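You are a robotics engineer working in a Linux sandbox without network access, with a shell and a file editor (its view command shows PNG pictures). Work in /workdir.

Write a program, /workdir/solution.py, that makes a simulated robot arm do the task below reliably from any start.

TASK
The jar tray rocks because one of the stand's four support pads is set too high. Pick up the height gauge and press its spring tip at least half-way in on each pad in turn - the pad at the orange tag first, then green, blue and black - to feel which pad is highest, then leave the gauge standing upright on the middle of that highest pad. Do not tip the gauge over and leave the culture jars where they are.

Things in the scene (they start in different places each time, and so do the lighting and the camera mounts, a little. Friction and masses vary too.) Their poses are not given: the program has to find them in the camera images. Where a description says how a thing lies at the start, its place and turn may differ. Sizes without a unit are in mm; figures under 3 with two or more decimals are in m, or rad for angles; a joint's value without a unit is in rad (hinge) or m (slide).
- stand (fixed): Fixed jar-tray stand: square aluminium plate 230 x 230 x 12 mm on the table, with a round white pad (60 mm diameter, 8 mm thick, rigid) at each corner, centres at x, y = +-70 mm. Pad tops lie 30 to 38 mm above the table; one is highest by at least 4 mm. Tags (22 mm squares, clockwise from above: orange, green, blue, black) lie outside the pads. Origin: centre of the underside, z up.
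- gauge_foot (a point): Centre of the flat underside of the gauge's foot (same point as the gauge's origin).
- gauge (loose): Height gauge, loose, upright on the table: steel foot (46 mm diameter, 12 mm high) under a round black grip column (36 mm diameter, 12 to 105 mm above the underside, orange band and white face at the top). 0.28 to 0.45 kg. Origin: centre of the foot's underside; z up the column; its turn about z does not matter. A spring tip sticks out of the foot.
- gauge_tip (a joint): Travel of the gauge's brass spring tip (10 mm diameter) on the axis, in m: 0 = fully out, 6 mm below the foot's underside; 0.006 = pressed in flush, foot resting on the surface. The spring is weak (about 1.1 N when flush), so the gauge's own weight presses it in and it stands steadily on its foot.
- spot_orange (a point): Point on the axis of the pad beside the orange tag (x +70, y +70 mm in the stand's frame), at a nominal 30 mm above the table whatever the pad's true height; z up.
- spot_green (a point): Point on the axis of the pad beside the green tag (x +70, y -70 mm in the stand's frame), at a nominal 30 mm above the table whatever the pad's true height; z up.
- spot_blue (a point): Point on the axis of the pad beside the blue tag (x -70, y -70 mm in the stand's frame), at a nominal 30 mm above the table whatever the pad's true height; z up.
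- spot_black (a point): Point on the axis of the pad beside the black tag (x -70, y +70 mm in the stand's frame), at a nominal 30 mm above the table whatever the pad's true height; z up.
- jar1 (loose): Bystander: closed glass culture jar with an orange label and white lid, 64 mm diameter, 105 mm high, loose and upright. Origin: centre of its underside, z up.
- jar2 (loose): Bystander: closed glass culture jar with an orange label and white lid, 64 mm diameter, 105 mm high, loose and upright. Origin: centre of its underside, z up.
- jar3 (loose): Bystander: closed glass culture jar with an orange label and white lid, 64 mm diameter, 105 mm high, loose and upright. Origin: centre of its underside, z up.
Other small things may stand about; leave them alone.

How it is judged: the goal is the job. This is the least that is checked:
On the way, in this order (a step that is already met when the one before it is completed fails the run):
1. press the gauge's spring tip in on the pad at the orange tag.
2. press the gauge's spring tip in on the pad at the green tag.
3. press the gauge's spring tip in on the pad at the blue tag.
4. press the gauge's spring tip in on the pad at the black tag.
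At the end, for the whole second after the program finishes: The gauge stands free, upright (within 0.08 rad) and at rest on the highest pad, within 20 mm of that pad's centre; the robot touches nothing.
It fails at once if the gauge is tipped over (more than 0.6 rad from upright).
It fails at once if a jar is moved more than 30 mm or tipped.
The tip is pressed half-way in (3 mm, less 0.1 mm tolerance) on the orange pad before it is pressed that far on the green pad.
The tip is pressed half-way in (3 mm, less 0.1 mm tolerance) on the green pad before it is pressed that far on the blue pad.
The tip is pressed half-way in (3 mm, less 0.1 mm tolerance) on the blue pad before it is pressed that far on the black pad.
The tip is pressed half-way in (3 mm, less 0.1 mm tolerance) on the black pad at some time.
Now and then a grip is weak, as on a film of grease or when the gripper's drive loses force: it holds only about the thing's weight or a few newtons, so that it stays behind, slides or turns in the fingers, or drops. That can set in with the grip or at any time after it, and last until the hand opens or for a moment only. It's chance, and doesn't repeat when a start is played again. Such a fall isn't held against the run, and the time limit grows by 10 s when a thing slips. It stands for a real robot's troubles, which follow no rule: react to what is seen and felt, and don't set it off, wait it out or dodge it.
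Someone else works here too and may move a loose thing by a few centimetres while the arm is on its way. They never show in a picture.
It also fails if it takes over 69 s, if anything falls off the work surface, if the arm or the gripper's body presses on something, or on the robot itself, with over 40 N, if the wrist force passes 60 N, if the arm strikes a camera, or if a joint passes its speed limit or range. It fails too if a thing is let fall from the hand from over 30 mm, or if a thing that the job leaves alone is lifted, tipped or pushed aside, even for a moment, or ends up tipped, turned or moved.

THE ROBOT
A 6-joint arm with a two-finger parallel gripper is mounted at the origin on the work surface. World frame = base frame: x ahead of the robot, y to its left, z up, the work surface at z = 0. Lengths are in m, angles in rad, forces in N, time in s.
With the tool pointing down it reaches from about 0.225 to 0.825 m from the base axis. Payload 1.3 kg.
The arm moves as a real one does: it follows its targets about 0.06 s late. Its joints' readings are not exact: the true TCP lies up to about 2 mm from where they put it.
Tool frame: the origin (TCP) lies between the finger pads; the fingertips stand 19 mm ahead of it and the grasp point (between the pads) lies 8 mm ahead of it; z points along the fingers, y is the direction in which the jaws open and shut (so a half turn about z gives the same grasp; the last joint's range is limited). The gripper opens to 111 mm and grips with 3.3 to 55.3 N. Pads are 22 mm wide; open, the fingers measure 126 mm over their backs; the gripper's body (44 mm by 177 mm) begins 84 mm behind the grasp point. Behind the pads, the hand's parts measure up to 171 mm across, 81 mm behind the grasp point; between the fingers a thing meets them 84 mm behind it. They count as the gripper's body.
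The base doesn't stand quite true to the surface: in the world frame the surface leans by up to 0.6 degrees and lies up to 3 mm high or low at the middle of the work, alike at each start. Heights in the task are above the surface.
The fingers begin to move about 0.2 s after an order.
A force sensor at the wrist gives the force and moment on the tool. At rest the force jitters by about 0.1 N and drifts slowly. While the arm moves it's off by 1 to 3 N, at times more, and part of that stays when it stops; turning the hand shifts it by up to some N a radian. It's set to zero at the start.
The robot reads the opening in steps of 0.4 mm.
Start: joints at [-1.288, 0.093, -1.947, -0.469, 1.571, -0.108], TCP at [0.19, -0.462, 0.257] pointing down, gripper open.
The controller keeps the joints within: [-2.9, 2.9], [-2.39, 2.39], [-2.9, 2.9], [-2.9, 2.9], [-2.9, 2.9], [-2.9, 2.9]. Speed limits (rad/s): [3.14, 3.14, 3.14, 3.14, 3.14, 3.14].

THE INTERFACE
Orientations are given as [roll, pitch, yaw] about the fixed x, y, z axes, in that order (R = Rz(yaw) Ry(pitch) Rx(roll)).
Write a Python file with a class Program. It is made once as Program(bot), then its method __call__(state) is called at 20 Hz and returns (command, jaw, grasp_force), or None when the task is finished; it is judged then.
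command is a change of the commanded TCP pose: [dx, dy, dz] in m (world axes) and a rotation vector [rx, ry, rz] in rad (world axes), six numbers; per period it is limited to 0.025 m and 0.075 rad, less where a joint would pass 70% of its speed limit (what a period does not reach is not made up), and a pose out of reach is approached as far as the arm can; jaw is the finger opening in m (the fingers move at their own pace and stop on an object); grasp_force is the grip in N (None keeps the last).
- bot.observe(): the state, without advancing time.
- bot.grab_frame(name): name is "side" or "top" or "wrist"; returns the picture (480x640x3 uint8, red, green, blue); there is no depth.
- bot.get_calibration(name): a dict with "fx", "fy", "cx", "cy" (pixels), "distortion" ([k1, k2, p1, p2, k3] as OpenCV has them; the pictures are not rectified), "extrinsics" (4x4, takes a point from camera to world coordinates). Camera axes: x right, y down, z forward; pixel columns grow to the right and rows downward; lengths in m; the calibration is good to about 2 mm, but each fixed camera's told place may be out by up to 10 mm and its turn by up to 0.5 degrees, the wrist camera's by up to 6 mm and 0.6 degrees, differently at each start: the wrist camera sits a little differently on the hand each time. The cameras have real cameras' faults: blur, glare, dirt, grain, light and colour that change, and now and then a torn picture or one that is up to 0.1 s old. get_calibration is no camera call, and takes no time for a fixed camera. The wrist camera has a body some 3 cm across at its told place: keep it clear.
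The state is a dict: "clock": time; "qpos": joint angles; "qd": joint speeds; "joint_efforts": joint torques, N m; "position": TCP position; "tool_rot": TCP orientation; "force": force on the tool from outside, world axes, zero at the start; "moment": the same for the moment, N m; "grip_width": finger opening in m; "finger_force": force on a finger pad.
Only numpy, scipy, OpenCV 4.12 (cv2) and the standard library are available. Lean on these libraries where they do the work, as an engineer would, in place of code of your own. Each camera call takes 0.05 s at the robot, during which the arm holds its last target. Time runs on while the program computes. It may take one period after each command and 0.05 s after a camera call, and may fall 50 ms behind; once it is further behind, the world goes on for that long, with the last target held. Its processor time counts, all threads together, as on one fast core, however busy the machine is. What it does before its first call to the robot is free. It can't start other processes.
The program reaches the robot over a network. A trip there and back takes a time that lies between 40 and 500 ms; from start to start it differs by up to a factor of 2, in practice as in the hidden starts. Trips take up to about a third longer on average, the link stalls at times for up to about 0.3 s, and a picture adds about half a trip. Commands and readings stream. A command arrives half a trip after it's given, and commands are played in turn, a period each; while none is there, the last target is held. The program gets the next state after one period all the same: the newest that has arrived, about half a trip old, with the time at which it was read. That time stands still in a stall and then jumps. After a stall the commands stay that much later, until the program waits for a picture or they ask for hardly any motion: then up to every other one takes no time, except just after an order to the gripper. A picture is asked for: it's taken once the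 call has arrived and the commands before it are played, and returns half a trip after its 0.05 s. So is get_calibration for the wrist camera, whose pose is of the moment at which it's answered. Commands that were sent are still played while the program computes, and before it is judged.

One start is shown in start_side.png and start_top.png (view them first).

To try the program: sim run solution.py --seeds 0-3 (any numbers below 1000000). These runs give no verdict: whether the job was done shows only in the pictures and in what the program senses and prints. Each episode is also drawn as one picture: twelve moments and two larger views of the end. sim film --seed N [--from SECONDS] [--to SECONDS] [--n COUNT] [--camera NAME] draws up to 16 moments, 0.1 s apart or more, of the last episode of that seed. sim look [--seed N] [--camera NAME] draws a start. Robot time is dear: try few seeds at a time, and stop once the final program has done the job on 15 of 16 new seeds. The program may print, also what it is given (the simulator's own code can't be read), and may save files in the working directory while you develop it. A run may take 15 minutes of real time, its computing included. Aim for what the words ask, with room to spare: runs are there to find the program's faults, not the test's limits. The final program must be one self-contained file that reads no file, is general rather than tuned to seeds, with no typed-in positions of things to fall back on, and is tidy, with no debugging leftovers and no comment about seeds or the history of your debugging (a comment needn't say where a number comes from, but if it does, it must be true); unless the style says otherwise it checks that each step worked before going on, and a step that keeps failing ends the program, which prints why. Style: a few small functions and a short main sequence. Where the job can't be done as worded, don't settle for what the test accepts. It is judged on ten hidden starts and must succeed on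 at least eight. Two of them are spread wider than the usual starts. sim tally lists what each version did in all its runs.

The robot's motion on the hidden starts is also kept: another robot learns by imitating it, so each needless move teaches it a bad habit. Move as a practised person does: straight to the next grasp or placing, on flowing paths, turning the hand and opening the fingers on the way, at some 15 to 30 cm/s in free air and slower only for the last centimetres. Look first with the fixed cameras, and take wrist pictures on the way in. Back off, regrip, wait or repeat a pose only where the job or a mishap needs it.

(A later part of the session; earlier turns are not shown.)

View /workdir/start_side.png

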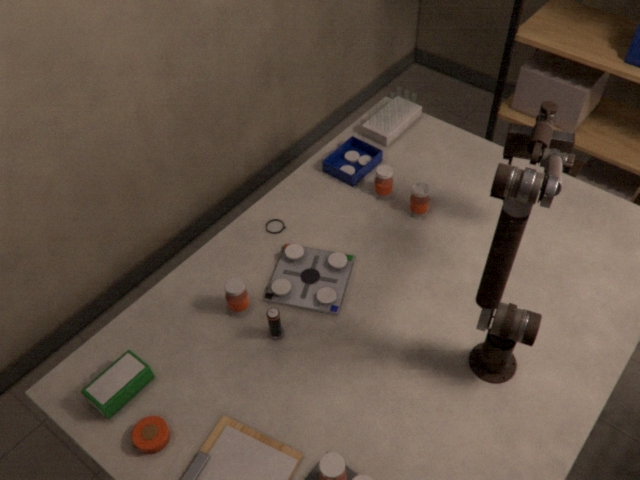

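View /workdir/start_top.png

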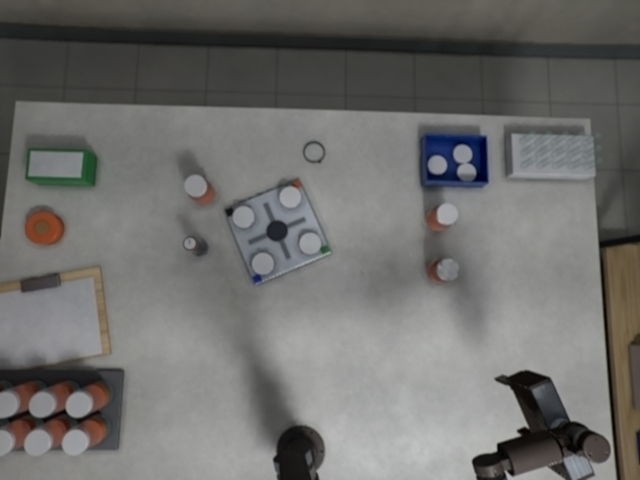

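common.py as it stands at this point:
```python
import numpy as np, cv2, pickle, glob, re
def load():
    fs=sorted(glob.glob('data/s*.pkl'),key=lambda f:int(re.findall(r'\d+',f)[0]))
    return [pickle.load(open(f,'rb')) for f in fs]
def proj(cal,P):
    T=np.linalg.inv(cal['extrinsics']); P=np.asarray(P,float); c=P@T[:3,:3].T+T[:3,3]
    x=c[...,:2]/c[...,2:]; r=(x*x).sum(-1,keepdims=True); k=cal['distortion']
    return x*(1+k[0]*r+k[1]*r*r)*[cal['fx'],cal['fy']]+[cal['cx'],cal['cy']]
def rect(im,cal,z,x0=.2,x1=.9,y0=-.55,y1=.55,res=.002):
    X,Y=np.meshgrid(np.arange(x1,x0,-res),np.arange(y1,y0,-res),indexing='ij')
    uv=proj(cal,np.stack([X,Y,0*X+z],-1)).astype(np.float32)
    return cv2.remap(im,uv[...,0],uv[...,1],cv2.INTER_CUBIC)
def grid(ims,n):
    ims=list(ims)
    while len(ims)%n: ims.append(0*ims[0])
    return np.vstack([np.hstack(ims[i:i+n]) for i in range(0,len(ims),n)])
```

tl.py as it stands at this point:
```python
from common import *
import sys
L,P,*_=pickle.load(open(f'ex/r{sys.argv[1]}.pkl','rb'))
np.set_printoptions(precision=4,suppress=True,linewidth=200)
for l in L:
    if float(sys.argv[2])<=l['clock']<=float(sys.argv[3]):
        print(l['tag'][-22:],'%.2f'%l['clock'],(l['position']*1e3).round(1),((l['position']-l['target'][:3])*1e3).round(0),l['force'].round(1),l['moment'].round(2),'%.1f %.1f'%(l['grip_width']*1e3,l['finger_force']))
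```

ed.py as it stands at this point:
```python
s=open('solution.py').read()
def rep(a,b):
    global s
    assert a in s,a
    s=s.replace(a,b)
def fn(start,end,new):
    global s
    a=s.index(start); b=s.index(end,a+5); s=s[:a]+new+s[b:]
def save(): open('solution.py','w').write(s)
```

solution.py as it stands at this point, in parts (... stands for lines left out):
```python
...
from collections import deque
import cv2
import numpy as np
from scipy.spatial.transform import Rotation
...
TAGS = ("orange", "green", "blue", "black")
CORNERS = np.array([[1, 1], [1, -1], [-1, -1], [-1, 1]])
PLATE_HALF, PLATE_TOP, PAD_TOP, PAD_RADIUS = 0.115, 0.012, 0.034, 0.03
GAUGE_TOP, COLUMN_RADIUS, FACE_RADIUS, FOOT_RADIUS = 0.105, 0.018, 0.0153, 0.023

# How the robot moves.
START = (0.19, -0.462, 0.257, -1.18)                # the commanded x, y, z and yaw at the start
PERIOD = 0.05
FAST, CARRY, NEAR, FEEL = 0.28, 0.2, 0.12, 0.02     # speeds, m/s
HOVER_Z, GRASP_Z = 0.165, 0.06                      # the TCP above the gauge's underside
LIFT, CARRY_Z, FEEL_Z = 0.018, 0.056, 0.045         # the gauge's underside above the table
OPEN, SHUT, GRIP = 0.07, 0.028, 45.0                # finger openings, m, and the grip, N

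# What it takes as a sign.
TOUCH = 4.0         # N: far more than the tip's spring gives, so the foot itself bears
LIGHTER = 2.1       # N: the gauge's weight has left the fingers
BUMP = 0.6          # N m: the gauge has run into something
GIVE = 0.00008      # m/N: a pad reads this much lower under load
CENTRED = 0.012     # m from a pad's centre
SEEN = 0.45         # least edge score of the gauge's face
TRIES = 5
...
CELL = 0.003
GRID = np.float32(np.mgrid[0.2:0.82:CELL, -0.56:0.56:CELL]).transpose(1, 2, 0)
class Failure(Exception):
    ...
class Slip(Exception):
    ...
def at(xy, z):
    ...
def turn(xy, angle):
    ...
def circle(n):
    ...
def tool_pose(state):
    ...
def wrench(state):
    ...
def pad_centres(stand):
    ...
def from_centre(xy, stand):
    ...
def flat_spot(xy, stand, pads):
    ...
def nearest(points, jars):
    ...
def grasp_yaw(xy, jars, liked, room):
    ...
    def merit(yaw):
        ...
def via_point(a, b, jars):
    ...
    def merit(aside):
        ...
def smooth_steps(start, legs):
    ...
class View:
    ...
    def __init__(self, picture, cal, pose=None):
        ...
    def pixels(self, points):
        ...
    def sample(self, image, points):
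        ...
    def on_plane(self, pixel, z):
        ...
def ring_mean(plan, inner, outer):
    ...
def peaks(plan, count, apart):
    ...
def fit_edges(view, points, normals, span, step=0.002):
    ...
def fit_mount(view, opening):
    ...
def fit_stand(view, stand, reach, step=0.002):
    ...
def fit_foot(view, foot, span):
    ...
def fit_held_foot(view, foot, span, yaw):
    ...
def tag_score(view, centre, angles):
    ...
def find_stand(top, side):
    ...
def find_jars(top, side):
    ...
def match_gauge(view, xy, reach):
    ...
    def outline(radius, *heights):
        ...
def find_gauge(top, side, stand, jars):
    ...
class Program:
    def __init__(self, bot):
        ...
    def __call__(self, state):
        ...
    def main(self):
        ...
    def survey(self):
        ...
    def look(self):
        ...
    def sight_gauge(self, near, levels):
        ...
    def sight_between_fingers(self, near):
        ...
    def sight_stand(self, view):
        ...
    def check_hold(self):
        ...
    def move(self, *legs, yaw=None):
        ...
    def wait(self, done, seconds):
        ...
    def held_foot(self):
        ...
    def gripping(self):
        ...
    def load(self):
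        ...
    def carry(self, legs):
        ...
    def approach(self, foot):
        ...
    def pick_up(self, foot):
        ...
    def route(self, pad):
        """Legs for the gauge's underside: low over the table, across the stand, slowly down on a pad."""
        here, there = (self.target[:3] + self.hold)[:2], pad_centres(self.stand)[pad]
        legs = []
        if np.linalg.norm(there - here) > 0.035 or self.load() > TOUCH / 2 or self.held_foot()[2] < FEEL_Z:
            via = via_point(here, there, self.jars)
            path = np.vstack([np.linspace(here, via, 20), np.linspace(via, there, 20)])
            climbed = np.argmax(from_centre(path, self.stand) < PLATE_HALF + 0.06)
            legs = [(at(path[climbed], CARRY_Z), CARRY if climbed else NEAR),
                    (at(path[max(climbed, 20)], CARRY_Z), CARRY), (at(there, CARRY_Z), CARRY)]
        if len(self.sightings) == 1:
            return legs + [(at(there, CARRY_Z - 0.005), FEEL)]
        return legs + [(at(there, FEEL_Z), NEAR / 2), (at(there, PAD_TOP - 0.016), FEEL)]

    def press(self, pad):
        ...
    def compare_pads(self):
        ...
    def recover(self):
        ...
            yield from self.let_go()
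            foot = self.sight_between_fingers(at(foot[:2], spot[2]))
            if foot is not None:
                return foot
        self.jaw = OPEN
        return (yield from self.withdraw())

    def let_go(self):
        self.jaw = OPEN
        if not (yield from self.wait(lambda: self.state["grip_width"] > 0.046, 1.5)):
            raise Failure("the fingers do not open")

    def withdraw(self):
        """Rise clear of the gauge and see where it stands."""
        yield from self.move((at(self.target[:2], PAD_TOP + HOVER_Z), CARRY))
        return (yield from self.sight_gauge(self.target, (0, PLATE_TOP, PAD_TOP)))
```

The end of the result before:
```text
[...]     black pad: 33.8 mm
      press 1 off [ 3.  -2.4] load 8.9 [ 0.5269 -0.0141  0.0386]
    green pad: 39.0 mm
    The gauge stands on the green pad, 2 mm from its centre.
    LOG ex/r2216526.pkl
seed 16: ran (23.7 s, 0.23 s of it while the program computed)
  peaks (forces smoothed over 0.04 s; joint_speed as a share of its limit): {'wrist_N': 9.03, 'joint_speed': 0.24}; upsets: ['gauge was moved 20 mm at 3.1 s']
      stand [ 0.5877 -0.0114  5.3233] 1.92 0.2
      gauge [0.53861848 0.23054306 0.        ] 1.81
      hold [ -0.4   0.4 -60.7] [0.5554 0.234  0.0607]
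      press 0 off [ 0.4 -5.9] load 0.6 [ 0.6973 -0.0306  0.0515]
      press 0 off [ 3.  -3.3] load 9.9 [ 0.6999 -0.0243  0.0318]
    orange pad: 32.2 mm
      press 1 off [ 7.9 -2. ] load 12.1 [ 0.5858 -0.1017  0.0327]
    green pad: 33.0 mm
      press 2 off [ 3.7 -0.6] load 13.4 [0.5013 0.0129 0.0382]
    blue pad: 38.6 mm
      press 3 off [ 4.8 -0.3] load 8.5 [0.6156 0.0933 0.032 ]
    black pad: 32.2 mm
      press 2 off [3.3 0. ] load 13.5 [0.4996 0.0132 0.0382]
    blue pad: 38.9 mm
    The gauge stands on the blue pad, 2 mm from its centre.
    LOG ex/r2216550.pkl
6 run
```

```bash
cd /workdir; cat > t7.py <<'E'
from common import *
import sys,io,contextlib, solution as S
rng=np.random.default_rng(0)
class B:
    def observe(s): return None
R=[]
for f in sorted(glob.glob('ex/r*.pkl'))[8:]:
    L,P,cal,mount,stand=pickle.load(open(f,'rb'))
    for n,im,_,st in P:
        if n!='wrist' or not .03<st['grip_width']<.04 or st['position'][2]<.088: continue
        for k in range(2):
            p=S.Program(B()); p.state=st; p.sightings=[(stand+[*rng.uniform(-.012,.012,2),0],.035)]
            with contextlib.redirect_stdout(io.StringIO()): p.sight_stand(S.View(im,cal,S.tool_pose(st)@mount))
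            R.append((p.sightings[1][1],np.linalg.norm(p.sightings[1][0]-stand)*1e3,np.linalg.norm(p.stand-stand)*1e3))
R=np.array(R)
for a,b in ((0,.03),(.03,.04),(.04,.06),(.06,.1),(.1,1)):
    r=R[(R[:,0]>=a)&(R[:,0]<b)]; print(a,len(r),np.sort(r[:,1])[-6:].round(0),np.sort(r[:,2])[-4:].round(0),np.median(r[:,1]).round(1))
E
python3 t7.py; ls -t pics | head -3
```

```bash
cd /workdir; cp $(ls -t pics/film_*_13.png | head -1) m2.png; python3 tl.py 2216227 0 30 | awk 'NR%4==0' | cut -c1-75
```

View /workdir/m2.png

```text
0 11 [3. 3. 7. 7. 7. 8.] [ 8. 10. 11. 14.] 2.9
0.03 15 [4. 5. 8. 8. 8. 8.] [ 8.  9.  9. 10.] 2.9
0.04 32 [ 7.  7. 10. 10. 20. 20.] [ 8.  9. 14. 16.] 3.0
0.06 61 [ 7.  7. 12. 12. 13. 14.] [11. 12. 13. 14.] 2.1
0.1 213 [12. 12. 13. 13. 15. 15.] [13. 13. 15. 15.] 1.1
film_49_16.png
film_49_15.png
film_49_14.png
```

```text
approach 0.68 [ 191.7 -457.   246.2] [ -1.   0. -10.] [ 0.3  0.6 -1.6] [ 0.
approach 0.88 [ 191.6 -455.   251.3] [-16. -25.  -3.] [ 0.3 -0.4 -0.3] [-0.
approach 1.07 [ 210.4 -422.1  251.7] [-23. -39.   2.] [ 0.6 -2.3 -0.2] [ 0.
approach 1.27 [ 237.1 -373.9  248. ] [-22. -40.   3.] [-0.9  1.6 -1.3] [0.0
approach 1.48 [ 264.3 -324.8  243.9] [-22. -40.   3.] [ 1.1 -0.6 -1.7] [ 0.
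approach 1.68 [ 290.8 -276.   239.7] [-22. -40.   3.] [ 0.5  0.3 -1. ] [ 0.
approach 1.88 [ 317.3 -227.3  235.4] [-22. -40.   3.] [-1.1 -1.6  0.1] [ 0.
approach 2.08 [ 343.6 -178.5  231.7] [-22. -40.   4.] [ 1.8 -1.8 -1. ] [ 0.
approach 2.27 [ 369.2 -129.4  228.6] [-23. -39.   5.] [ 1.1 -2.9 -0.6] [ 0.
approach 2.48 [392.8 -79.9 221.2] [-26. -39.   2.] [ 0.5 -0.5 -0.1] [ 0.03 
approach 2.67 [419.2 -31.9 217. ] [-26. -39.   2.] [ 0.  -0.9 -1.4] [0.03 0
approach 2.88 [445.7  16.2 212.7] [-26. -40.   2.] [-0.  -0.3 -0.2] [0.01 0
approach 3.08 [472.2  64.4 208.5] [-26. -41.   3.] [-0.3 -1.1 -1.7] [ 0.03 
approach 3.27 [499.7 112.7 204.8] [-25. -41.   3.] [-0.6 -0.7  0.4] [0.03 0
approach 3.48 [526.5 161.1 200.6] [-25. -42.   3.] [-0.8  2.1 -0.6] [ 0.03 
approach 3.67 [553.3 209.5 196.2] [-23. -40.   4.] [ 1.1 -1.  -1.1] [ 0.03 
approach 3.88 [577.7 254.9 191.3] [-14. -23.   6.] [ 0.4 -0.2 -2.3] [ 0.06 
approach 4.08 [587.8 283.1 183.3] [-6.  1.  8.] [-0.1  0.6 -1. ] [ 0.11 -0.
approach 4.28 [595.  279.9 174.3] [ 1. -2.  7.] [ 0.1 -1.  -0.5] [0.03 0.03
approach 4.47 [597.6 279.7 169.2] [ 3. -2.  4.] [ 0.5 -1.2 -0.7] [0.03 0.01
pick_up 4.81 [595.7 280.5 166. ] [ 2. -1.  2.] [ 0.6 -0.5 -0.6] [0.02 0.   
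pick_up 5.01 [594.1 280.5 163.9] [4. 6. 6.] [ 0.7 -0.7 -0.3] [ 0.03 -0.01  
pick_up 5.21 [586.2 277.2 152.4] [ 4. 16.  8.] [ 1.2  0.4 -0.6] [ 0.05 -0.0
pick_up 5.41 [579.1 264.5 138.4] [ 1. 10. 13.] [ 0.2 -0.5 -1.1] [ 0.02 -0. 
pick_up 5.61 [582.6 248.3 127.2] [ 5. -6. 24.] [ 1.2 -1.5  0.7] [-0.19 -0.0
pick_up 5.81 [578.6 254.6 101.1] [ 1.  0. 21.] [ 0.3  0.6 -0.5] [0.03 0.   
pick_up 6.01 [578.2 254.6  77.2] [ 0.  0. 13.] [ 0.7  0.2 -0.1] [ 0.01 -0.0
pick_up 6.21 [578.5 253.4  62.8] [ 0. -1.  3.] [1.  0.1 0. ] [0.03 0.02 0.0
pick_up/wait 6.41 [579.4 252.2  60.7] [ 1. -2.  1.] [ 1.  -0.2 -0.1] [0.03 
pick_up 6.61 [579.7 251.5  60.7] [ 2. -3.  1.] [ 0.4 -1.5  1.1] [0.02 0.11 
pick_up 6.95 [579.6 251.8  60.8] [ 2. -2. -3.] [ 0.7 -0.5 -0.8] [ 0.04 -0.0
pick_up 7.15 [579.4 251.9  60.9] [  1.  -2. -13.] [ 1.6 -0.6 -0.4] [-0.   -
pick_up 7.35 [574.4 252.4  62.5] [ -4.  -2. -15.] [ 0.4 -1.3 -3.2] [0.03 0.
mpare_pads/press/carry 7.79 [577.3 253.7  76.9] [-1.  1. -1.] [ 0.9 -0.2 -3
mpare_pads/press/carry 7.99 [577.8 253.8  78.8] [-4. 17. -3.] [ 0.8 -0.7 -3
mpare_pads/press/carry 8.19 [583.9 239.7  86.5] [-6. 38. -2.] [ 1.3  0.8 -3
mpare_pads/press/carry 8.39 [594.2 192.   92. ] [-4. 28. -4.] [ 0.   0.5 -4
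mpare_pads/press/carry 8.59 [603.4 151.3 100. ] [-3. 25. -4.] [ 0.8  0.1 -4
mpare_pads/press/carry 8.79 [609.1 113.3 105.7] [-6. 24. -6.] [-0.2  0.3 -3
mpare_pads/press/carry 8.99 [615.1  75.1 110.8] [-8. 21. -5.] [-1.1 -1.8 -3
mpare_pads/press/carry 9.19 [624.3  43.7 117.2] [-7. 26.  1.] [ 0.2  0.  -3
mpare_pads/press/carry 9.39 [634.4  12.1 123. ] [-5. 32.  6.] [-0.5 -0.4 -3
mpare_pads/press/carry 9.59 [642.1 -24.6 119. ] [-6. 34.  2.] [ 0.4  0.  -3
mpare_pads/press/carry 9.79 [650.8 -65.  117.6] [-6. 32.  1.] [ 0.9  0.3 -1
mpare_pads/press/carry 9.99 [ 659.4 -104.6  117.1] [-6. 30.  0.] [ 0.4 -0. 
mpare_pads/press/carry 10.19 [ 667.6 -142.8  117. ] [-4. 19.  1.] [ 1.   0.
mpare_pads/press/carry 10.39 [ 671.5 -170.8  115.5] [-2. -2.  3.] [ 1.1 -1.
mpare_pads/press/carry 10.59 [ 673.5 -169.   112.5] [-0. -0.  1.] [ 0.8 -1.
mpare_pads/press/carry 10.92 [ 673.9 -169.5  112.3] [ 0. -0.  1.] [ 1.2 -0.
mpare_pads/press/carry 11.12 [ 674.2 -169.8  112.3] [-0. -0.  3.] [ 0.9 -0.
mpare_pads/press/carry 11.32 [ 675.1 -170.2  108.4] [-1.  1.  4.] [ 1.  -0.
mpare_pads/press/carry 11.52 [ 677.  -170.9  104.1] [0. 0. 4.] [ 0.5 -0.3 -
mpare_pads/press/carry 11.72 [ 678.2 -171.3  101.2] [ 2. -0.  5.] [ 0.5 -0.
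mpare_pads/press/carry 12.04 [ 680.6 -171.9   99.8] [ 4. -1.  5.] [-1.  -0.
mpare_pads/press/carry 12.24 [ 680.5 -171.9   99.8] [ 4. -1. -1.] [-0.3 -0.
mpare_pads/press/carry 12.44 [ 677.5 -171.4   99.8] [ 12.   1. -13.] [ 2.8 
mpare_pads/press/carry 12.64 [ 659.6 -169.1  105.9] [ 22.   5. -11.] [ 1.5 
mpare_pads/press/carry 12.84 [ 629.3 -167.8  109.5] [27.  9. -7.] [ 2.1  1.
mpare_pads/press/carry 13.04 [ 593.7 -172.6  110.2] [26.  6. -6.] [ 0.8 -1.
mpare_pads/press/carry 13.24 [ 559.8 -175.7  110.6] [17.  5. -3.] [ 0.8 -0.
mpare_pads/press/carry 13.44 [ 538.  -179.8  107.4] [1. 1. 1.] [-0.2 -0.9 -
mpare_pads/press/carry 13.64 [ 535.9 -182.4  106.5] [-1. -1.  5.] [ 1.3 -0.
mpare_pads/press/carry 13.84 [ 537.6 -180.3  104.3] [1. 1. 7.] [ 1.4 -0.7 -
mpare_pads/press/carry 14.04 [ 537.8 -179.5   98.3] [1. 1. 5.] [ 0.9 -0.4 -
mpare_pads/press/carry 14.24 [ 537.7 -180.5   93.8] [1. 0. 5.] [ 1.1 -0.6 -
mpare_pads/press/carry 14.57 [ 540.1 -181.4   93.3] [ 4. -0.  4.] [-1.7  0.
mpare_pads/press/carry 14.78 [ 540.1 -181.4   93.3] [ 4. -1. -5.] [-1.   0.
mpare_pads/press/carry 14.97 [ 532.8 -179.    94.1] [ -3. -10. -19.] [ 1.2 
mpare_pads/press/carry 15.18 [ 533.3 -172.2  112.2] [ -0. -36.  -5.] [-0.4 
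mpare_pads/press/carry 15.38 [ 533.3 -129.5  116.2] [  2. -33.  -0.] [ 0.3 
mpare_pads/press/carry 15.57 [531.3 -88.7 116.6] [  2. -28.   1.] [-0.3 -0.
mpare_pads/press/carry 15.78 [529.8 -51.4 115.3] [ 2. -8.  5.] [ 2.1 -0.6 -
mpare_pads/press/carry 15.97 [529.5 -43.1 113.8] [ 2. -1. 10.] [ 1.  -0.1 -
mpare_pads/press/carry 16.18 [528.8 -41.  105.3] [1. 1. 6.] [ 1.3 -0.8 -3.9
mpare_pads/press/carry 16.38 [528.7 -41.1  99.7] [1. 1. 4.] [ 1.1 -0.4 -3.4
mpare_pads/press/carry 16.57 [528.7 -41.3  95.3] [1. 1. 4.] [ 0.9 -0.6 -2.8
mpare_pads/press/carry 16.77 [528.9 -42.   91.6] [1. 0. 3.] [-2.8  0.9  5.6
mpare_pads/press/carry 17.11 [530.5 -42.3  91.5] [ 3. -0. -1.] [-1.4  0.2  
mpare_pads/press/carry 17.31 [527.9 -42.4  91.5] [ -4.  -0. -15.] [ 2.9 -0.
mpare_pads/press/carry 17.51 [530.2 -42.8 102.6] [-24.  -2. -13.] [-0.3 -1.
mpare_pads/press/carry 17.71 [558.9 -46.5 117.7] [-33.  -8.   1.] [ 0.9 -0.
mpare_pads/press/carry 17.91 [596.8 -46.7 117.9] [-34. -11.   1.] [-0.7 -1.
mpare_pads/press/carry 18.11 [635.3 -44.4 117.5] [-24. -11.   4.] [ 2.  -0.
mpare_pads/press/carry 18.31 [659.6 -42.6 113.4] [-7. -9.  7.] [ 1.1 -0.1 -
mpare_pads/press/carry 18.51 [664.2 -38.7 104.7] [-2. -6.  3.] [ 0.9 -1.3 -
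mpare_pads/press/carry 18.71 [666.6 -33.8 101.2] [ 0. -1.  4.] [ 0.9 -0.5 -
mpare_pads/press/carry 18.91 [668.1 -32.8  98.3] [2. 0. 5.] [ 0.9 -0.7 -3.3
mpare_pads/press/carry 19.11 [669.3 -33.2  95.5] [ 3. -0.  6.] [ 1.1 -0.4 -
mpare_pads/press/carry 19.31 [669.4 -33.2  92.7] [ 3. -0.  6.] [-1.  -0.5  
mpare_pads/press/carry 19.64 [670.4 -33.2  92.7] [ 4. -0.  3.] [-2.4 -0.2  
mpare_pads/press/carry 19.84 [670.  -33.2  92.8] [  4.   2. -11.] [ 3.4 -0.
mpare_pads/press/carry 20.04 [661.8 -32.8  95.2] [ -6.  19. -20.] [ 0.1  0.
mpare_pads/press/carry 20.24 [667.9 -50.5 112.5] [-2. 38. -4.] [ 1.6  0.6 -
mpare_pads/press/carry 20.44 [670.9 -97.1 121.3] [-2. 31.  5.] [ 1.9 -1.3 -
mpare_pads/press/carry 20.64 [ 672.9 -140.4  120.3] [-2. 20.  6.] [ 1.7 -0.
mpare_pads/press/carry 20.84 [ 675.  -169.5  115.6] [-1.  3.  7.] [ 1.1 -0.
mpare_pads/press/carry 21.04 [ 675.5 -173.6  106.5] [-1. -1.  4.] [ 1.1 -0.
mpare_pads/press/carry 21.24 [ 678.4 -172.4  103.8] [2. 0. 6.] [ 1.   0.2 -
mpare_pads/press/carry 21.44 [ 679.4 -173.1  101. ] [ 3. -0.  7.] [ 1.4 -0.
_pads/press/carry/wait 21.51 [ 679.4 -172.9   99.8] [ 3. -0.  8.] [ 1.1 -0.
let_go/wait 22.13 [ 680.4 -173.    99.7] [ 4. -0.  7.] [-2.6  0.5  9.7] [0.
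let_go/wait 22.33 [ 680.4 -173.    99.7] [ 4. -0.  7.] [-2.6  0.6  9.8] [0.
withdraw 22.53 [ 676.9 -173.3   92.6] [ 1. -1. -0.] [ 0.9 -0.5 -0.1] [ 0.03
withdraw 22.73 [ 676.4 -172.7   92.2] [  0.   0. -12.] [ 1.4 -0.4 -0.5] [ 0
withdraw 22.93 [ 672.1 -171.2   99.4] [ -4.   2. -37.] [ 0.3 -1.  -1.7] [ 0
withdraw 23.07 [ 674.5 -172.   126. ] [ -2.   1. -47.] [ 1.5  1.3 -2.2] [ 0
withdraw 23.33 [ 673.6 -171.7  152. ] [ -2.   1. -43.] [ 2.3 -0.6 -4.8] [ 0
withdraw 23.53 [ 676.2 -172.7  186.4] [  0.   0. -13.] [ 0.9 -1.2  0.2] [ 0
```

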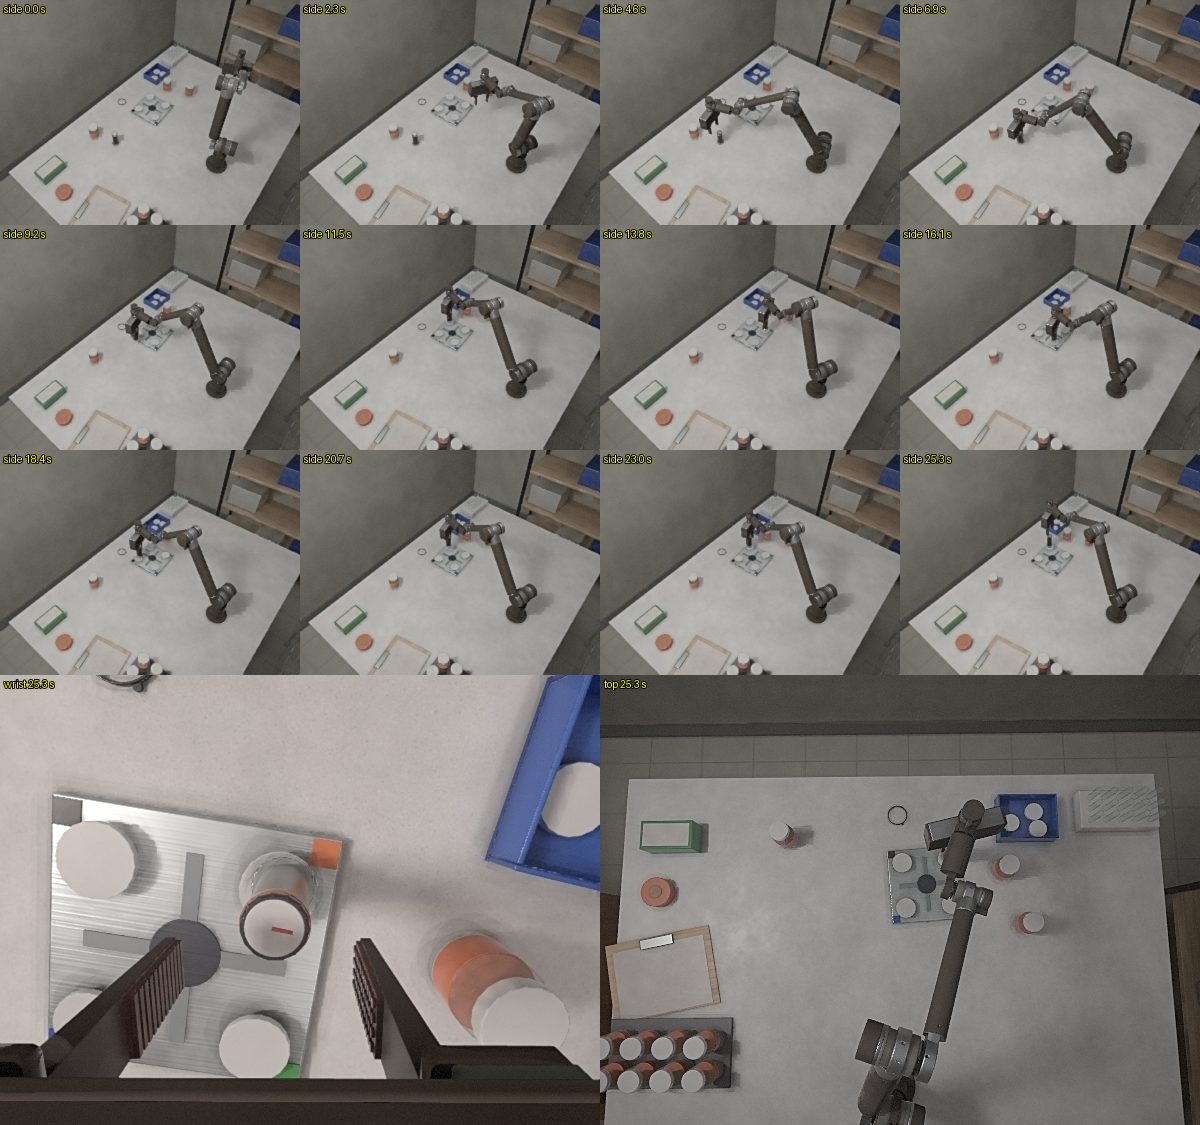

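```bash
cd /workdir; python3 - <<'E'
from ed import *
rep("0.018, 0.056, 0.045","0.018, 0.062, 0.045")
rep("CARRY if climbed else NEAR)","CARRY if climbed else 0.75 * NEAR)")
rep("return legs + [(at(there, CARRY_Z - 0.005), FEEL)]","return legs + [(at(there, FEEL_Z + 0.006), 2 * FEEL)]")
rep('''    def let_go(self):
        self.jaw = OPEN
''','''    def let_go(self):
        """Open the fingers while taking the pressure off the gauge."""
        self.jaw = OPEN
        yield from self.move((at(self.target[:2], self.state["position"][2]), NEAR))
''')
save()
E
sed -i 's/^R=np.array(R)/R=np.array(R)/; s/^            R.append.*/&\n            if R[-1][1]>9 and k==0: print(f,st["clock"],np.round(R[-1],3),abs(st["qd"]).max().round(2),[l["tag"] for l in L if l["clock"]<=st["clock"]][-1])/' t7.py; python3 t7.py; cp solution.py src.py; grep -v '#DEV' src.py > solution.py; sed -n '/^# -* the job/,$p' solution.py; wc -l solution.py; awk 'length>120' solution.py
```

```text
ex/r2212509.pkl 12.8917 [ 0.089 14.109 13.885] 0.46 set_down
ex/r2212509.pkl 12.9917 [ 0.101 13.347 13.038] 0.1 set_down
ex/r2212664.pkl 8.6333 [0.05  9.541 8.513] 0.2 set_down
ex/r2212664.pkl 8.7667 [ 0.05  19.614 16.442] 0.55 set_down
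ex/r2214394.pkl 15.1583 [ 0.153 14.677 14.62 ] 0.16 recover
ex/r2215850.pkl 12.8917 [ 0.092 11.701 11.396] 0.24 recover
ex/r2215850.pkl 12.9917 [ 0.125 12.2   12.144] 0.38 recover
0 11 [3. 3. 7. 7. 7. 8.] [ 8. 10. 11. 14.] 2.9
0.03 15 [4. 5. 8. 8. 8. 8.] [ 8.  9.  9. 10.] 2.9
0.04 32 [ 7.  7. 10. 10. 20. 20.] [ 8.  9. 14. 16.] 3.0
0.06 61 [ 7.  7. 12. 12. 13. 14.] [11. 12. 13. 14.] 2.1
0.1 213 [12. 12. 13. 13. 15. 15.] [13. 13. 15. 15.] 1.1
# ---------------------------------------------------------------- the job

class Program:
    def __init__(self, bot):
        self.bot, self.job = bot, self.main()
        self.target, self.jaw = np.array(START), OPEN
        self.state, self.stalled = bot.observe(), False
        self.recent = deque(maxlen=5)   # the last wrist readings
        self.stand = self.jars = self.wrist_cal = self.mount = None
        self.sightings = []     # the stand's places as seen, each with a score
        self.hold = None        # the gauge's underside relative to the TCP, world axes
        self.face = None        # the gauge's face in the tool frame
        self.hanging = None     # the wrist reading with the gauge in the air
        self.trouble = None     # where the hand was when a carry was broken off
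        self.todo, self.pressed, self.best = [0, 1, 2, 3], set(), None

    def __call__(self, state):
        self.stalled = state["clock"] == self.state["clock"]
        self.state = state
        if not self.stalled:
            self.recent.append(wrench(state))
        try:
            step = next(self.job)
        except StopIteration:
            return None
        except Failure as failure:
            print("Stopped:", failure)
            return None
        self.target = self.target + step
        return np.r_[step[:3], 0, 0, step[3]], self.jaw, GRIP

    def main(self):
        foot = yield from self.approach(self.survey())
        for _ in range(TRIES):
            try:
                yield from self.pick_up(foot)
                yield from self.compare_pads()
            except Slip as slip:
                print(f"Gripping the gauge anew at {self.state['clock']:.1f} s: {slip}.")
                foot = yield from self.recover()
                continue
            yield from self.let_go()
            foot = yield from self.withdraw()
            miss = np.linalg.norm(foot[:2] - pad_centres(self.stand)[self.best])
            if miss < 1.25 * CENTRED:
                print(f"The gauge stands on the {TAGS[self.best]} pad, {1000 * miss:.0f} mm from its centre.")
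                return
        raise Failure("the gauge keeps slipping or missing the pad")

    # ---- looking

    def survey(self):
        """Find the stand, the jars and the gauge, and calibrate the wrist camera."""
        for _ in range(TRIES):
            top, side = (View(self.bot.grab_frame(name), self.bot.get_calibration(name)) for name in ("top", "side"))
            picture, self.wrist_cal = self.bot.grab_frame("wrist"), self.bot.get_calibration("wrist")
            state = self.bot.observe()
            told = np.linalg.inv(tool_pose(state)) @ self.wrist_cal["extrinsics"]
            self.mount = fit_mount(View(picture, self.wrist_cal, told), state["grip_width"])
            self.stand, self.jars = find_stand(top, side), find_jars(top, side)
            if self.mount is not None and self.stand is not None:
                foot = find_gauge(top, side, self.stand, self.jars)
                if foot is not None:
                    self.sightings = [(self.stand, 0.035)]
                    return foot
        raise Failure("the cameras do not show the fingers, the stand and the gauge")

    def look(self):
        picture = self.bot.grab_frame("wrist")
        self.state = self.bot.observe()
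        return View(picture, self.wrist_cal, tool_pose(self.state) @ self.mount)

    def sight_gauge(self, near, levels):
        """Find the gauge standing on one of the levels, rising for a wider view if it is not there."""
        for reach, rise in ((0.06, 0), (0.09, 0), (0.14, 0.1)):
            if rise:
                yield from self.move((self.target[:3] + (0, 0, rise), CARRY))
            view = self.look()
            foot, score = max((fit_foot(view, at(near[:2], z), (reach, reach, 0)) for z in levels), key=lambda fit: fit[1])
            if score > SEEN:
                return foot
        raise Failure("the wrist camera finds no upright gauge")

    def sight_between_fingers(self, near):
        """The gauge's underside, if the gauge stands between the fingers at about that place."""
        for _ in range(2):
            view = self.look()
            foot, score = fit_held_foot(view, near, (0.012, 0.012, 0), self.target[3])
            if score > SEEN:
                exact, _ = fit_held_foot(view, foot, (0.003, 0.003, 0.004), self.target[3])
                self.face = np.linalg.inv(tool_pose(self.state)) @ np.r_[exact + (0, 0, GAUGE_TOP), 1]
                return foot
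        return None

    def sight_stand(self, view):
        """Refine the stand's place from a wrist picture; the clearest pictures count most."""
        hand = np.array([(0.025, 0.025, 0.06), (0, 0.045, -0.05), (-0.04, 0.045, -0.05)])
        pose = tool_pose(self.state)
        u, v = view.pixels(np.vstack([hand, hand * (1, -1, 1)]) @ pose[:3, :3].T + pose[:3, 3])
        cv2.fillConvexPoly(view.white, cv2.convexHull(np.int32(np.c_[u, v])), np.nan)
        view.white[int(v[1]):] = np.nan
        self.sightings.append(fit_stand(view, self.sightings[0][0], 0.028))
        stands, scores = zip(*self.sightings)
        self.stand = np.average(stands, 0, np.power(scores, 4))

    def check_hold(self):
        """Raise Slip unless the gauge sits firmly as gripped; returns the view and any slight slide."""
        for _ in range(2):
            view = self.look()
            expected = (tool_pose(self.state) @ self.face)[:3] - (0, 0, GAUGE_TOP)
            foot, score = fit_held_foot(view, expected, (0, 0, 0.07), self.target[3])
            slide = foot[2] - expected[2] if score > SEEN else np.nan
            if abs(slide) < 0.004 and self.gripping():
                return view, slide
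        self.hold[2] += np.nan_to_num(slide)
        seen = f"it has slid {1000 * abs(slide):.0f} mm" if score > SEEN else "it is out of place"
        raise Slip(f"{seen}, finger force {self.state['finger_force']:.0f} N")

    # ---- moving

    def move(self, *legs, yaw=None):
        """The steps that take the TCP through (position, speed) legs in one flowing path."""
        yaw = self.target[3] if yaw is None else yaw
        return smooth_steps(self.target, [(np.r_[position, yaw], speed) for position, speed in legs])

    def wait(self, done, seconds):
        for _ in range(round(seconds / PERIOD)):
            if done():
                return True
            yield np.zeros(4)
        return False

    def held_foot(self):
        return self.state["position"] + self.hold

    def gripping(self):
        return self.state["finger_force"] > 0.7 * GRIP and abs(self.state["grip_width"] - 2 * COLUMN_RADIUS) < 0.004

    def load(self):
        return self.state["force"][2] - self.hanging[2]

    def carry(self, legs):
        """Take the gauge's underside through the legs; stop when it bears, bumps or comes loose."""
        start = self.held_foot()
        unloading = self.recent.maxlen if self.load() > TOUCH / 2 else 0    # readings still to pass over
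        for step in self.move(*[(foot - self.hold, speed) for foot, speed in legs]):
            landing = np.linalg.norm((self.held_foot() - legs[-1][0])[:2]) < 0.02
            if landing:
                yield from self.wait(lambda: not self.stalled, 0.5)
            if unloading and not self.stalled and np.linalg.norm(self.held_foot() - start) > 0.006:
                unloading -= 1
            change = np.mean(self.recent, 0) - self.hanging
            upset = change[2] > LIGHTER or np.hypot(*change[3:5]) > BUMP
            if landing and not unloading and self.load() > TOUCH:
                return
            if not landing and (upset and not unloading or not self.gripping()):
                self.trouble = self.held_foot()[:2]
                return
            yield step

    # ---- the steps

    def approach(self, foot):
        """Fly to above the gauge, turning the fingers clear of the jars, and sight it."""
        yaw = grasp_yaw(foot[:2], self.jars, np.arctan2(foot[1], foot[0]) / 2, 0.105)
        hover = foot + (0, 0, HOVER_Z)
        yield from self.move((hover + (0, 0, 0.025), FAST), (hover, NEAR / 2), yaw=yaw)
        return (yield from self.sight_gauge(foot, [0]))

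    def pick_up(self, foot):
        """Grip the gauge deep, so that a slide leaves it between the fingers, and lift it a little."""
        self.hold, self.trouble, self.hanging = np.array([0, 0, -GRASP_Z]), None, wrench(self.state)
        entry = at(foot[:2], min(foot[2] + GAUGE_TOP + 0.035, self.target[2]))
        yaw = grasp_yaw(foot[:2], self.jars, self.target[3], 0.07)
        steps = self.move((entry, NEAR), (foot - self.hold, NEAR), yaw=yaw)
        for i, step in enumerate(steps):
            if self.load() > 2 * TOUCH:
                raise Slip("a finger has met something on the way down")
            if i == len(steps) - 5:     # the fingers start late and meet the gauge once the hand is there
                self.jaw = SHUT
            yield step
        yield from self.wait(self.gripping, 1.2)
        foot = self.sight_between_fingers(foot)
        if foot is None or np.linalg.norm((foot - self.state["position"])[:2]) > 0.009 or not self.gripping():
            raise Slip("it is not firmly in the middle of the fingers")
        self.hold = foot - self.state["position"]
        yield from self.move((self.target[:3] + (0, 0, LIFT), NEAR))
        self.check_hold()
        self.hanging = wrench(self.state)

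    def route(self, pad):
        """Legs for the gauge's underside: low over the table, across the stand, slowly down on a pad."""
        here, there = (self.target[:3] + self.hold)[:2], pad_centres(self.stand)[pad]
        legs = []
        if np.linalg.norm(there - here) > 0.035 or self.load() > TOUCH / 2 or self.held_foot()[2] < FEEL_Z:
            via = via_point(here, there, self.jars)
            path = np.vstack([np.linspace(here, via, 20), np.linspace(via, there, 20)])
            climbed = np.argmax(from_centre(path, self.stand) < PLATE_HALF + 0.06)
            legs = [(at(path[climbed], CARRY_Z), CARRY if climbed else 0.75 * NEAR),
                    (at(path[max(climbed, 20)], CARRY_Z), CARRY), (at(there, CARRY_Z), CARRY)]
        if len(self.sightings) == 1:
            return legs + [(at(there, FEEL_Z + 0.006), 2 * FEEL)]
        return legs + [(at(there, FEEL_Z), NEAR / 2), (at(there, PAD_TOP - 0.016), FEEL)]

    def press(self, pad):
        """Press the gauge on the middle of a pad until its foot bears; returns the pad's height."""
        for _ in range(TRIES):
            yield from self.carry(self.route(pad))
            view, slide = self.check_hold()
            self.sight_stand(view)
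            self.trouble, foot = None, self.held_foot()
            centred = np.linalg.norm(foot[:2] - pad_centres(self.stand)[pad]) < CENTRED
            if centred and self.load() > 0.75 * TOUCH and abs(foot[2] - PAD_TOP) < 0.012:
                return foot[2] + slide + GIVE * self.load()
        raise Failure(f"the gauge does not come to rest on the {TAGS[pad]} pad")

    def compare_pads(self):
        """Press the pads that are still to do and end on the highest."""
        heights = {}    # they compare only within one grip, so after a slip the best pad is felt again
        if self.best is not None and self.best not in self.todo:
            self.todo.append(self.best)
        while self.todo:
            pad = self.todo[0]
            heights[pad] = yield from self.press(pad)
            print(f"{TAGS[pad]} pad: {1000 * heights[pad]:.1f} mm")
            self.pressed.add(pad)
            self.best = max(heights, key=heights.get)
            self.todo = self.todo[1:] or ([self.best] if self.best != pad else [])

    def recover(self):
        """After a slip, stand the gauge on the nearest flat place, open and find it again."""
        if self.jaw == SHUT and self.state["grip_width"] > SHUT + 0.003:
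            foot = self.target[:3] + self.hold
            spot = flat_spot(foot[:2] if self.trouble is None else self.trouble, self.stand, [*self.todo[:1], *self.pressed])
            if np.linalg.norm(spot[:2] - foot[:2]) > CENTRED:
                foot = at(spot[:2], foot[2])
                yield from self.move((foot - self.hold, NEAR))
            if foot[2] > spot[2] + 0.005 and self.load() < TOUCH:
                yield from self.carry([(at(foot[:2], spot[2] - 0.01), 1.5 * FEEL)])
            yield from self.let_go()
            foot = self.sight_between_fingers(at(foot[:2], spot[2]))
            if foot is not None:
                return foot
        self.jaw = OPEN
        return (yield from self.withdraw())

    def let_go(self):
        """Open the fingers while taking the pressure off the gauge."""
        self.jaw = OPEN
        yield from self.move((at(self.target[:2], self.state["position"][2]), NEAR))
        if not (yield from self.wait(lambda: self.state["grip_width"] > 0.046, 1.5)):
            raise Failure("the fingers do not open")

    def withdraw(self):
        """Rise clear of the gauge and see where it stands."""
        yield from self.move((at(self.target[:2], PAD_TOP + HOVER_Z), CARRY))
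        return (yield from self.sight_gauge(self.target, (0, PLATE_TOP, PAD_TOP)))
559 solution.py
            foot, score = max((fit_foot(view, at(near[:2], z), (reach, reach, 0)) for z in levels), key=lambda fit: fit[1])
            spot = flat_spot(foot[:2] if self.trouble is None else self.trouble, self.stand, [*self.todo[:1], *self.pressed])
```

```bash
cd /workdir; python3 - <<'E'
from common import *
for f in sorted(glob.glob('ex/r2211*.pkl')+glob.glob('ex/r2216*.pkl')):
    L=pickle.load(open(f,'rb'))[0]
    i=[k for k,l in enumerate(L) if 'carry' in l['tag']][0]; h=L[i+1]['force'][2]
    z=np.array([l['position'][2] for l in L]); F=np.array([l['force'][2] for l in L])-h
    out=[]; mx=0
    for k in range(i+10,len(L)):
        if F[k]>4 and F[k-8:k].max()<4 and 'carry' in L[k-1]['tag']: out.append(np.median(F[k-14:k-7]).round(1)); mx=max(mx,F[k-16:k-3].max())
    print(f,*out,'max before',round(mx,1))
E
```

```text
ex/r2211113.pkl 0.3 0.1 -0.3 0.1 max before 1.4
ex/r2211145.pkl -0.4 -0.7 -0.4 -0.4 0.2 max before 2.4
ex/r2211160.pkl -0.3 -0.9 -0.3 -0.3 -0.5 max before 1.8
ex/r2211163.pkl 0.2 0.3 0.3 0.4 0.1 max before 1.5
ex/r2211411.pkl 0.3 -0.3 -0.5 0.0 0.2 max before 1.3
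ex/r2211441.pkl -0.3 -0.1 -0.3 -0.0 -0.2 max before 0.8
ex/r2211450.pkl 0.1 0.2 -0.4 0.1 0.3 max before 1.4
ex/r2211474.pkl 0.4 -0.4 -0.4 -0.2 0.1 max before 1.7
ex/r2216207.pkl 0.4 -0.0 0.4 0.2 0.2 max before 1.4
ex/r2216218.pkl -0.3 -0.3 -0.5 -0.2 0.3 max before 1.0
ex/r2216226.pkl -0.0 0.0 0.1 -0.2 -0.5 max before 2.0
ex/r2216227.pkl 0.1 0.1 -0.5 -0.3 0.2 max before 3.1
ex/r2216526.pkl 0.4 0.2 -0.1 0.3 0.2 max before 1.1
ex/r2216550.pkl 0.2 0.2 0.7 0.1 -0.1 max before 1.5
```

```bash
cd /workdir; python3 - <<'E'
from ed import *
rep("""            foot, score = max((fit_foot(view, at(near[:2], z), (reach, reach, 0)) for z in levels), key=lambda fit: fit[1])
""","""            fits = [fit_foot(view, at(near[:2], z), (reach, reach, 0)) for z in levels]
            foot, score = max(fits, key=lambda fit: fit[1])
""")
rep("""            self.sight_stand(view)
""","""            if self.trouble is None:    # after a sudden stop the arm still swings
                self.sight_stand(view)
""")
fn("    def recover(","    def let_go(",'''    def set_down(self):
        """Lower the gauge on the nearest flat place, but on no pad out of turn; returns the place."""
        foot = self.target[:3] + self.hold
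        near = foot[:2] if self.trouble is None else self.trouble
        spot = flat_spot(near, self.stand, [*self.todo[:1], *self.pressed])
        if np.linalg.norm(spot[:2] - foot[:2]) > CENTRED:
            foot = at(spot[:2], foot[2])
            yield from self.move((foot - self.hold, NEAR))
        if foot[2] > spot[2] + 0.005 and self.load() < TOUCH:
            yield from self.carry([(at(foot[:2], spot[2] - 0.01), 1.5 * FEEL)])
        return at(foot[:2], spot[2])

    def recover(self):
        """After a slip, set the gauge down if it is still between the fingers, open and find it again."""
        if self.jaw == SHUT and self.state["grip_width"] > SHUT + 0.003:
            place = yield from self.set_down()
            yield from self.let_go()
            foot = self.sight_between_fingers(place)
            if foot is not None:
                return foot
        self.jaw = OPEN
        return (yield from self.withdraw())

''')
rep("        self.hanging = None     # the wrist reading with the gauge in the air","        self.hanging = None     # the wrist reading that a load or a bump is measured from")
rep("        self.todo, self.pressed, self.best = [0, 1, 2, 3], set(), None","        self.todo, self.pressed, self.best = [0, 1, 2, 3], set(), None  # pads, by their index in TAGS")
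rep("        if len(self.sightings) == 1:\n","        if len(self.sightings) == 1:    # the wrist camera has yet to see the stand: stop short of the pad\n")
save()
E
awk 'length>120' solution.py; grep -c DEV solution.py; sim run solution.py --seeds 100-107 | tee final.log | grep -v -e drawn -e printed
```

```text
0
seed 100: ran (23.99 s, 0.08 s of it while the program computed)
  peaks (forces smoothed over 0.04 s; joint_speed as a share of its limit): {'wrist_N': 5.93, 'joint_speed': 0.27}
    orange pad: 33.4 mm
    green pad: 28.3 mm
    blue pad: 30.4 mm
    black pad: 36.4 mm
    The gauge stands on the black pad, 3 mm from its centre.
seed 101: ran (22.76 s, 0.15 s of it while the program computed)
  peaks (forces smoothed over 0.04 s; joint_speed as a share of its limit): {'wrist_N': 9.36, 'joint_speed': 0.25}
    orange pad: 32.5 mm
    green pad: 33.1 mm
    blue pad: 32.5 mm
    black pad: 39.2 mm
    The gauge stands on the black pad, 2 mm from its centre.
seed 102: ran (26.33 s, 0.11 s of it while the program computed)
  peaks (forces smoothed over 0.04 s; joint_speed as a share of its limit): {'wrist_N': 8.0, 'joint_speed': 0.24}; upsets: ['gauge was moved 26 mm at 3.5 s']
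    orange pad: 33.3 mm
    green pad: 39.6 mm
    blue pad: 31.7 mm
    black pad: 33.3 mm
    green pad: 39.6 mm
    The gauge stands on the green pad, 2 mm from its centre.
seed 103: ran (27.58 s, 0.11 s of it while the program computed)
  peaks (forces smoothed over 0.04 s; joint_speed as a share of its limit): {'wrist_N': 10.65, 'joint_speed': 0.26}; upsets: ['gauge was moved 18 mm at 3.7 s']
    orange pad: 38.3 mm
    green pad: 32.1 mm
    blue pad: 32.9 mm
    black pad: 32.5 mm
    orange pad: 38.2 mm
    The gauge stands on the orange pad, 3 mm from its centre.
seed 104: ran (24.86 s, 0.18 s of it while the program computed)
  peaks (forces smoothed over 0.04 s; joint_speed as a share of its limit): {'wrist_N': 10.68, 'joint_speed': 0.27}
    orange pad: 32.8 mm
    green pad: 38.5 mm
    blue pad: 32.3 mm
    black pad: 33.2 mm
    green pad: 38.5 mm
    The gauge stands on the green pad, 3 mm from its centre.
seed 105: ran (22.57 s, 0.12 s of it while the program computed)
  peaks (forces smoothed over 0.04 s; joint_speed as a share of its limit): {'wrist_N': 9.67, 'joint_speed': 0.31}; upsets: ['gauge was moved 29 mm at 3.4 s']
    orange pad: 31.7 mm
    green pad: 32.6 mm
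    blue pad: 31.3 mm
    black pad: 38.2 mm
    The gauge stands on the black pad, 3 mm from its centre.
seed 106: ran (26.74 s, 0.12 s of it while the program computed)
  peaks (forces smoothed over 0.04 s; joint_speed as a share of its limit): {'wrist_N': 14.34, 'joint_speed': 0.25}
    orange pad: 32.6 mm
    green pad: 39.4 mm
    blue pad: 33.6 mm
    black pad: 31.5 mm
    green pad: 39.3 mm
    The gauge stands on the green pad, 2 mm from its centre.
seed 107: ran (22.92 s, 0.12 s of it while the program computed)
  peaks (forces smoothed over 0.04 s; joint_speed as a share of its limit): {'wrist_N': 7.78, 'joint_speed': 0.34}
    orange pad: 33.2 mm
    green pad: 32.4 mm
    blue pad: 34.4 mm
    black pad: 39.0 mm
    The gauge stands on the black pad, 2 mm from its centre.
8 run
```

```bash
cd /workdir; sed -e 's|^                return foot\[2\] + slide + GIVE \* self.load()|                print("  z", foot[2].round(4), "slide", round(slide*1e3,2), "load", self.load().round(1), self.hold.round(4))\n&|' solution.py > s2.py; cat s2.py devtail.py > dev.py; sim run dev.py --seeds 100
```

```text
seed 100: ran (23.44 s, 0.07 s of it while the program computed)
  peaks (forces smoothed over 0.04 s; joint_speed as a share of its limit): {'wrist_N': 8.59, 'joint_speed': 0.27}
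  printed:
      z 0.0329 slide -0.5 load 11.9 [-0.0006 -0.0006 -0.0608]
    orange pad: 33.4 mm
      z 0.0316 slide -0.75 load 12.9 [-0.0006 -0.0006 -0.0608]
    green pad: 31.9 mm
      z 0.0327 slide -0.38 load 9.7 [-0.0006 -0.0006 -0.0608]
    blue pad: 33.1 mm
      z 0.0402 slide -0.13 load 6.4 [-0.0006 -0.0006 -0.0608]
    black pad: 40.6 mm
    The gauge stands on the black pad, 1 mm from its centre.
    LOG ex/r2218730.pkl
seed 100 drawn, picture: /workdir/pics/film_58_100.png
1 run
```

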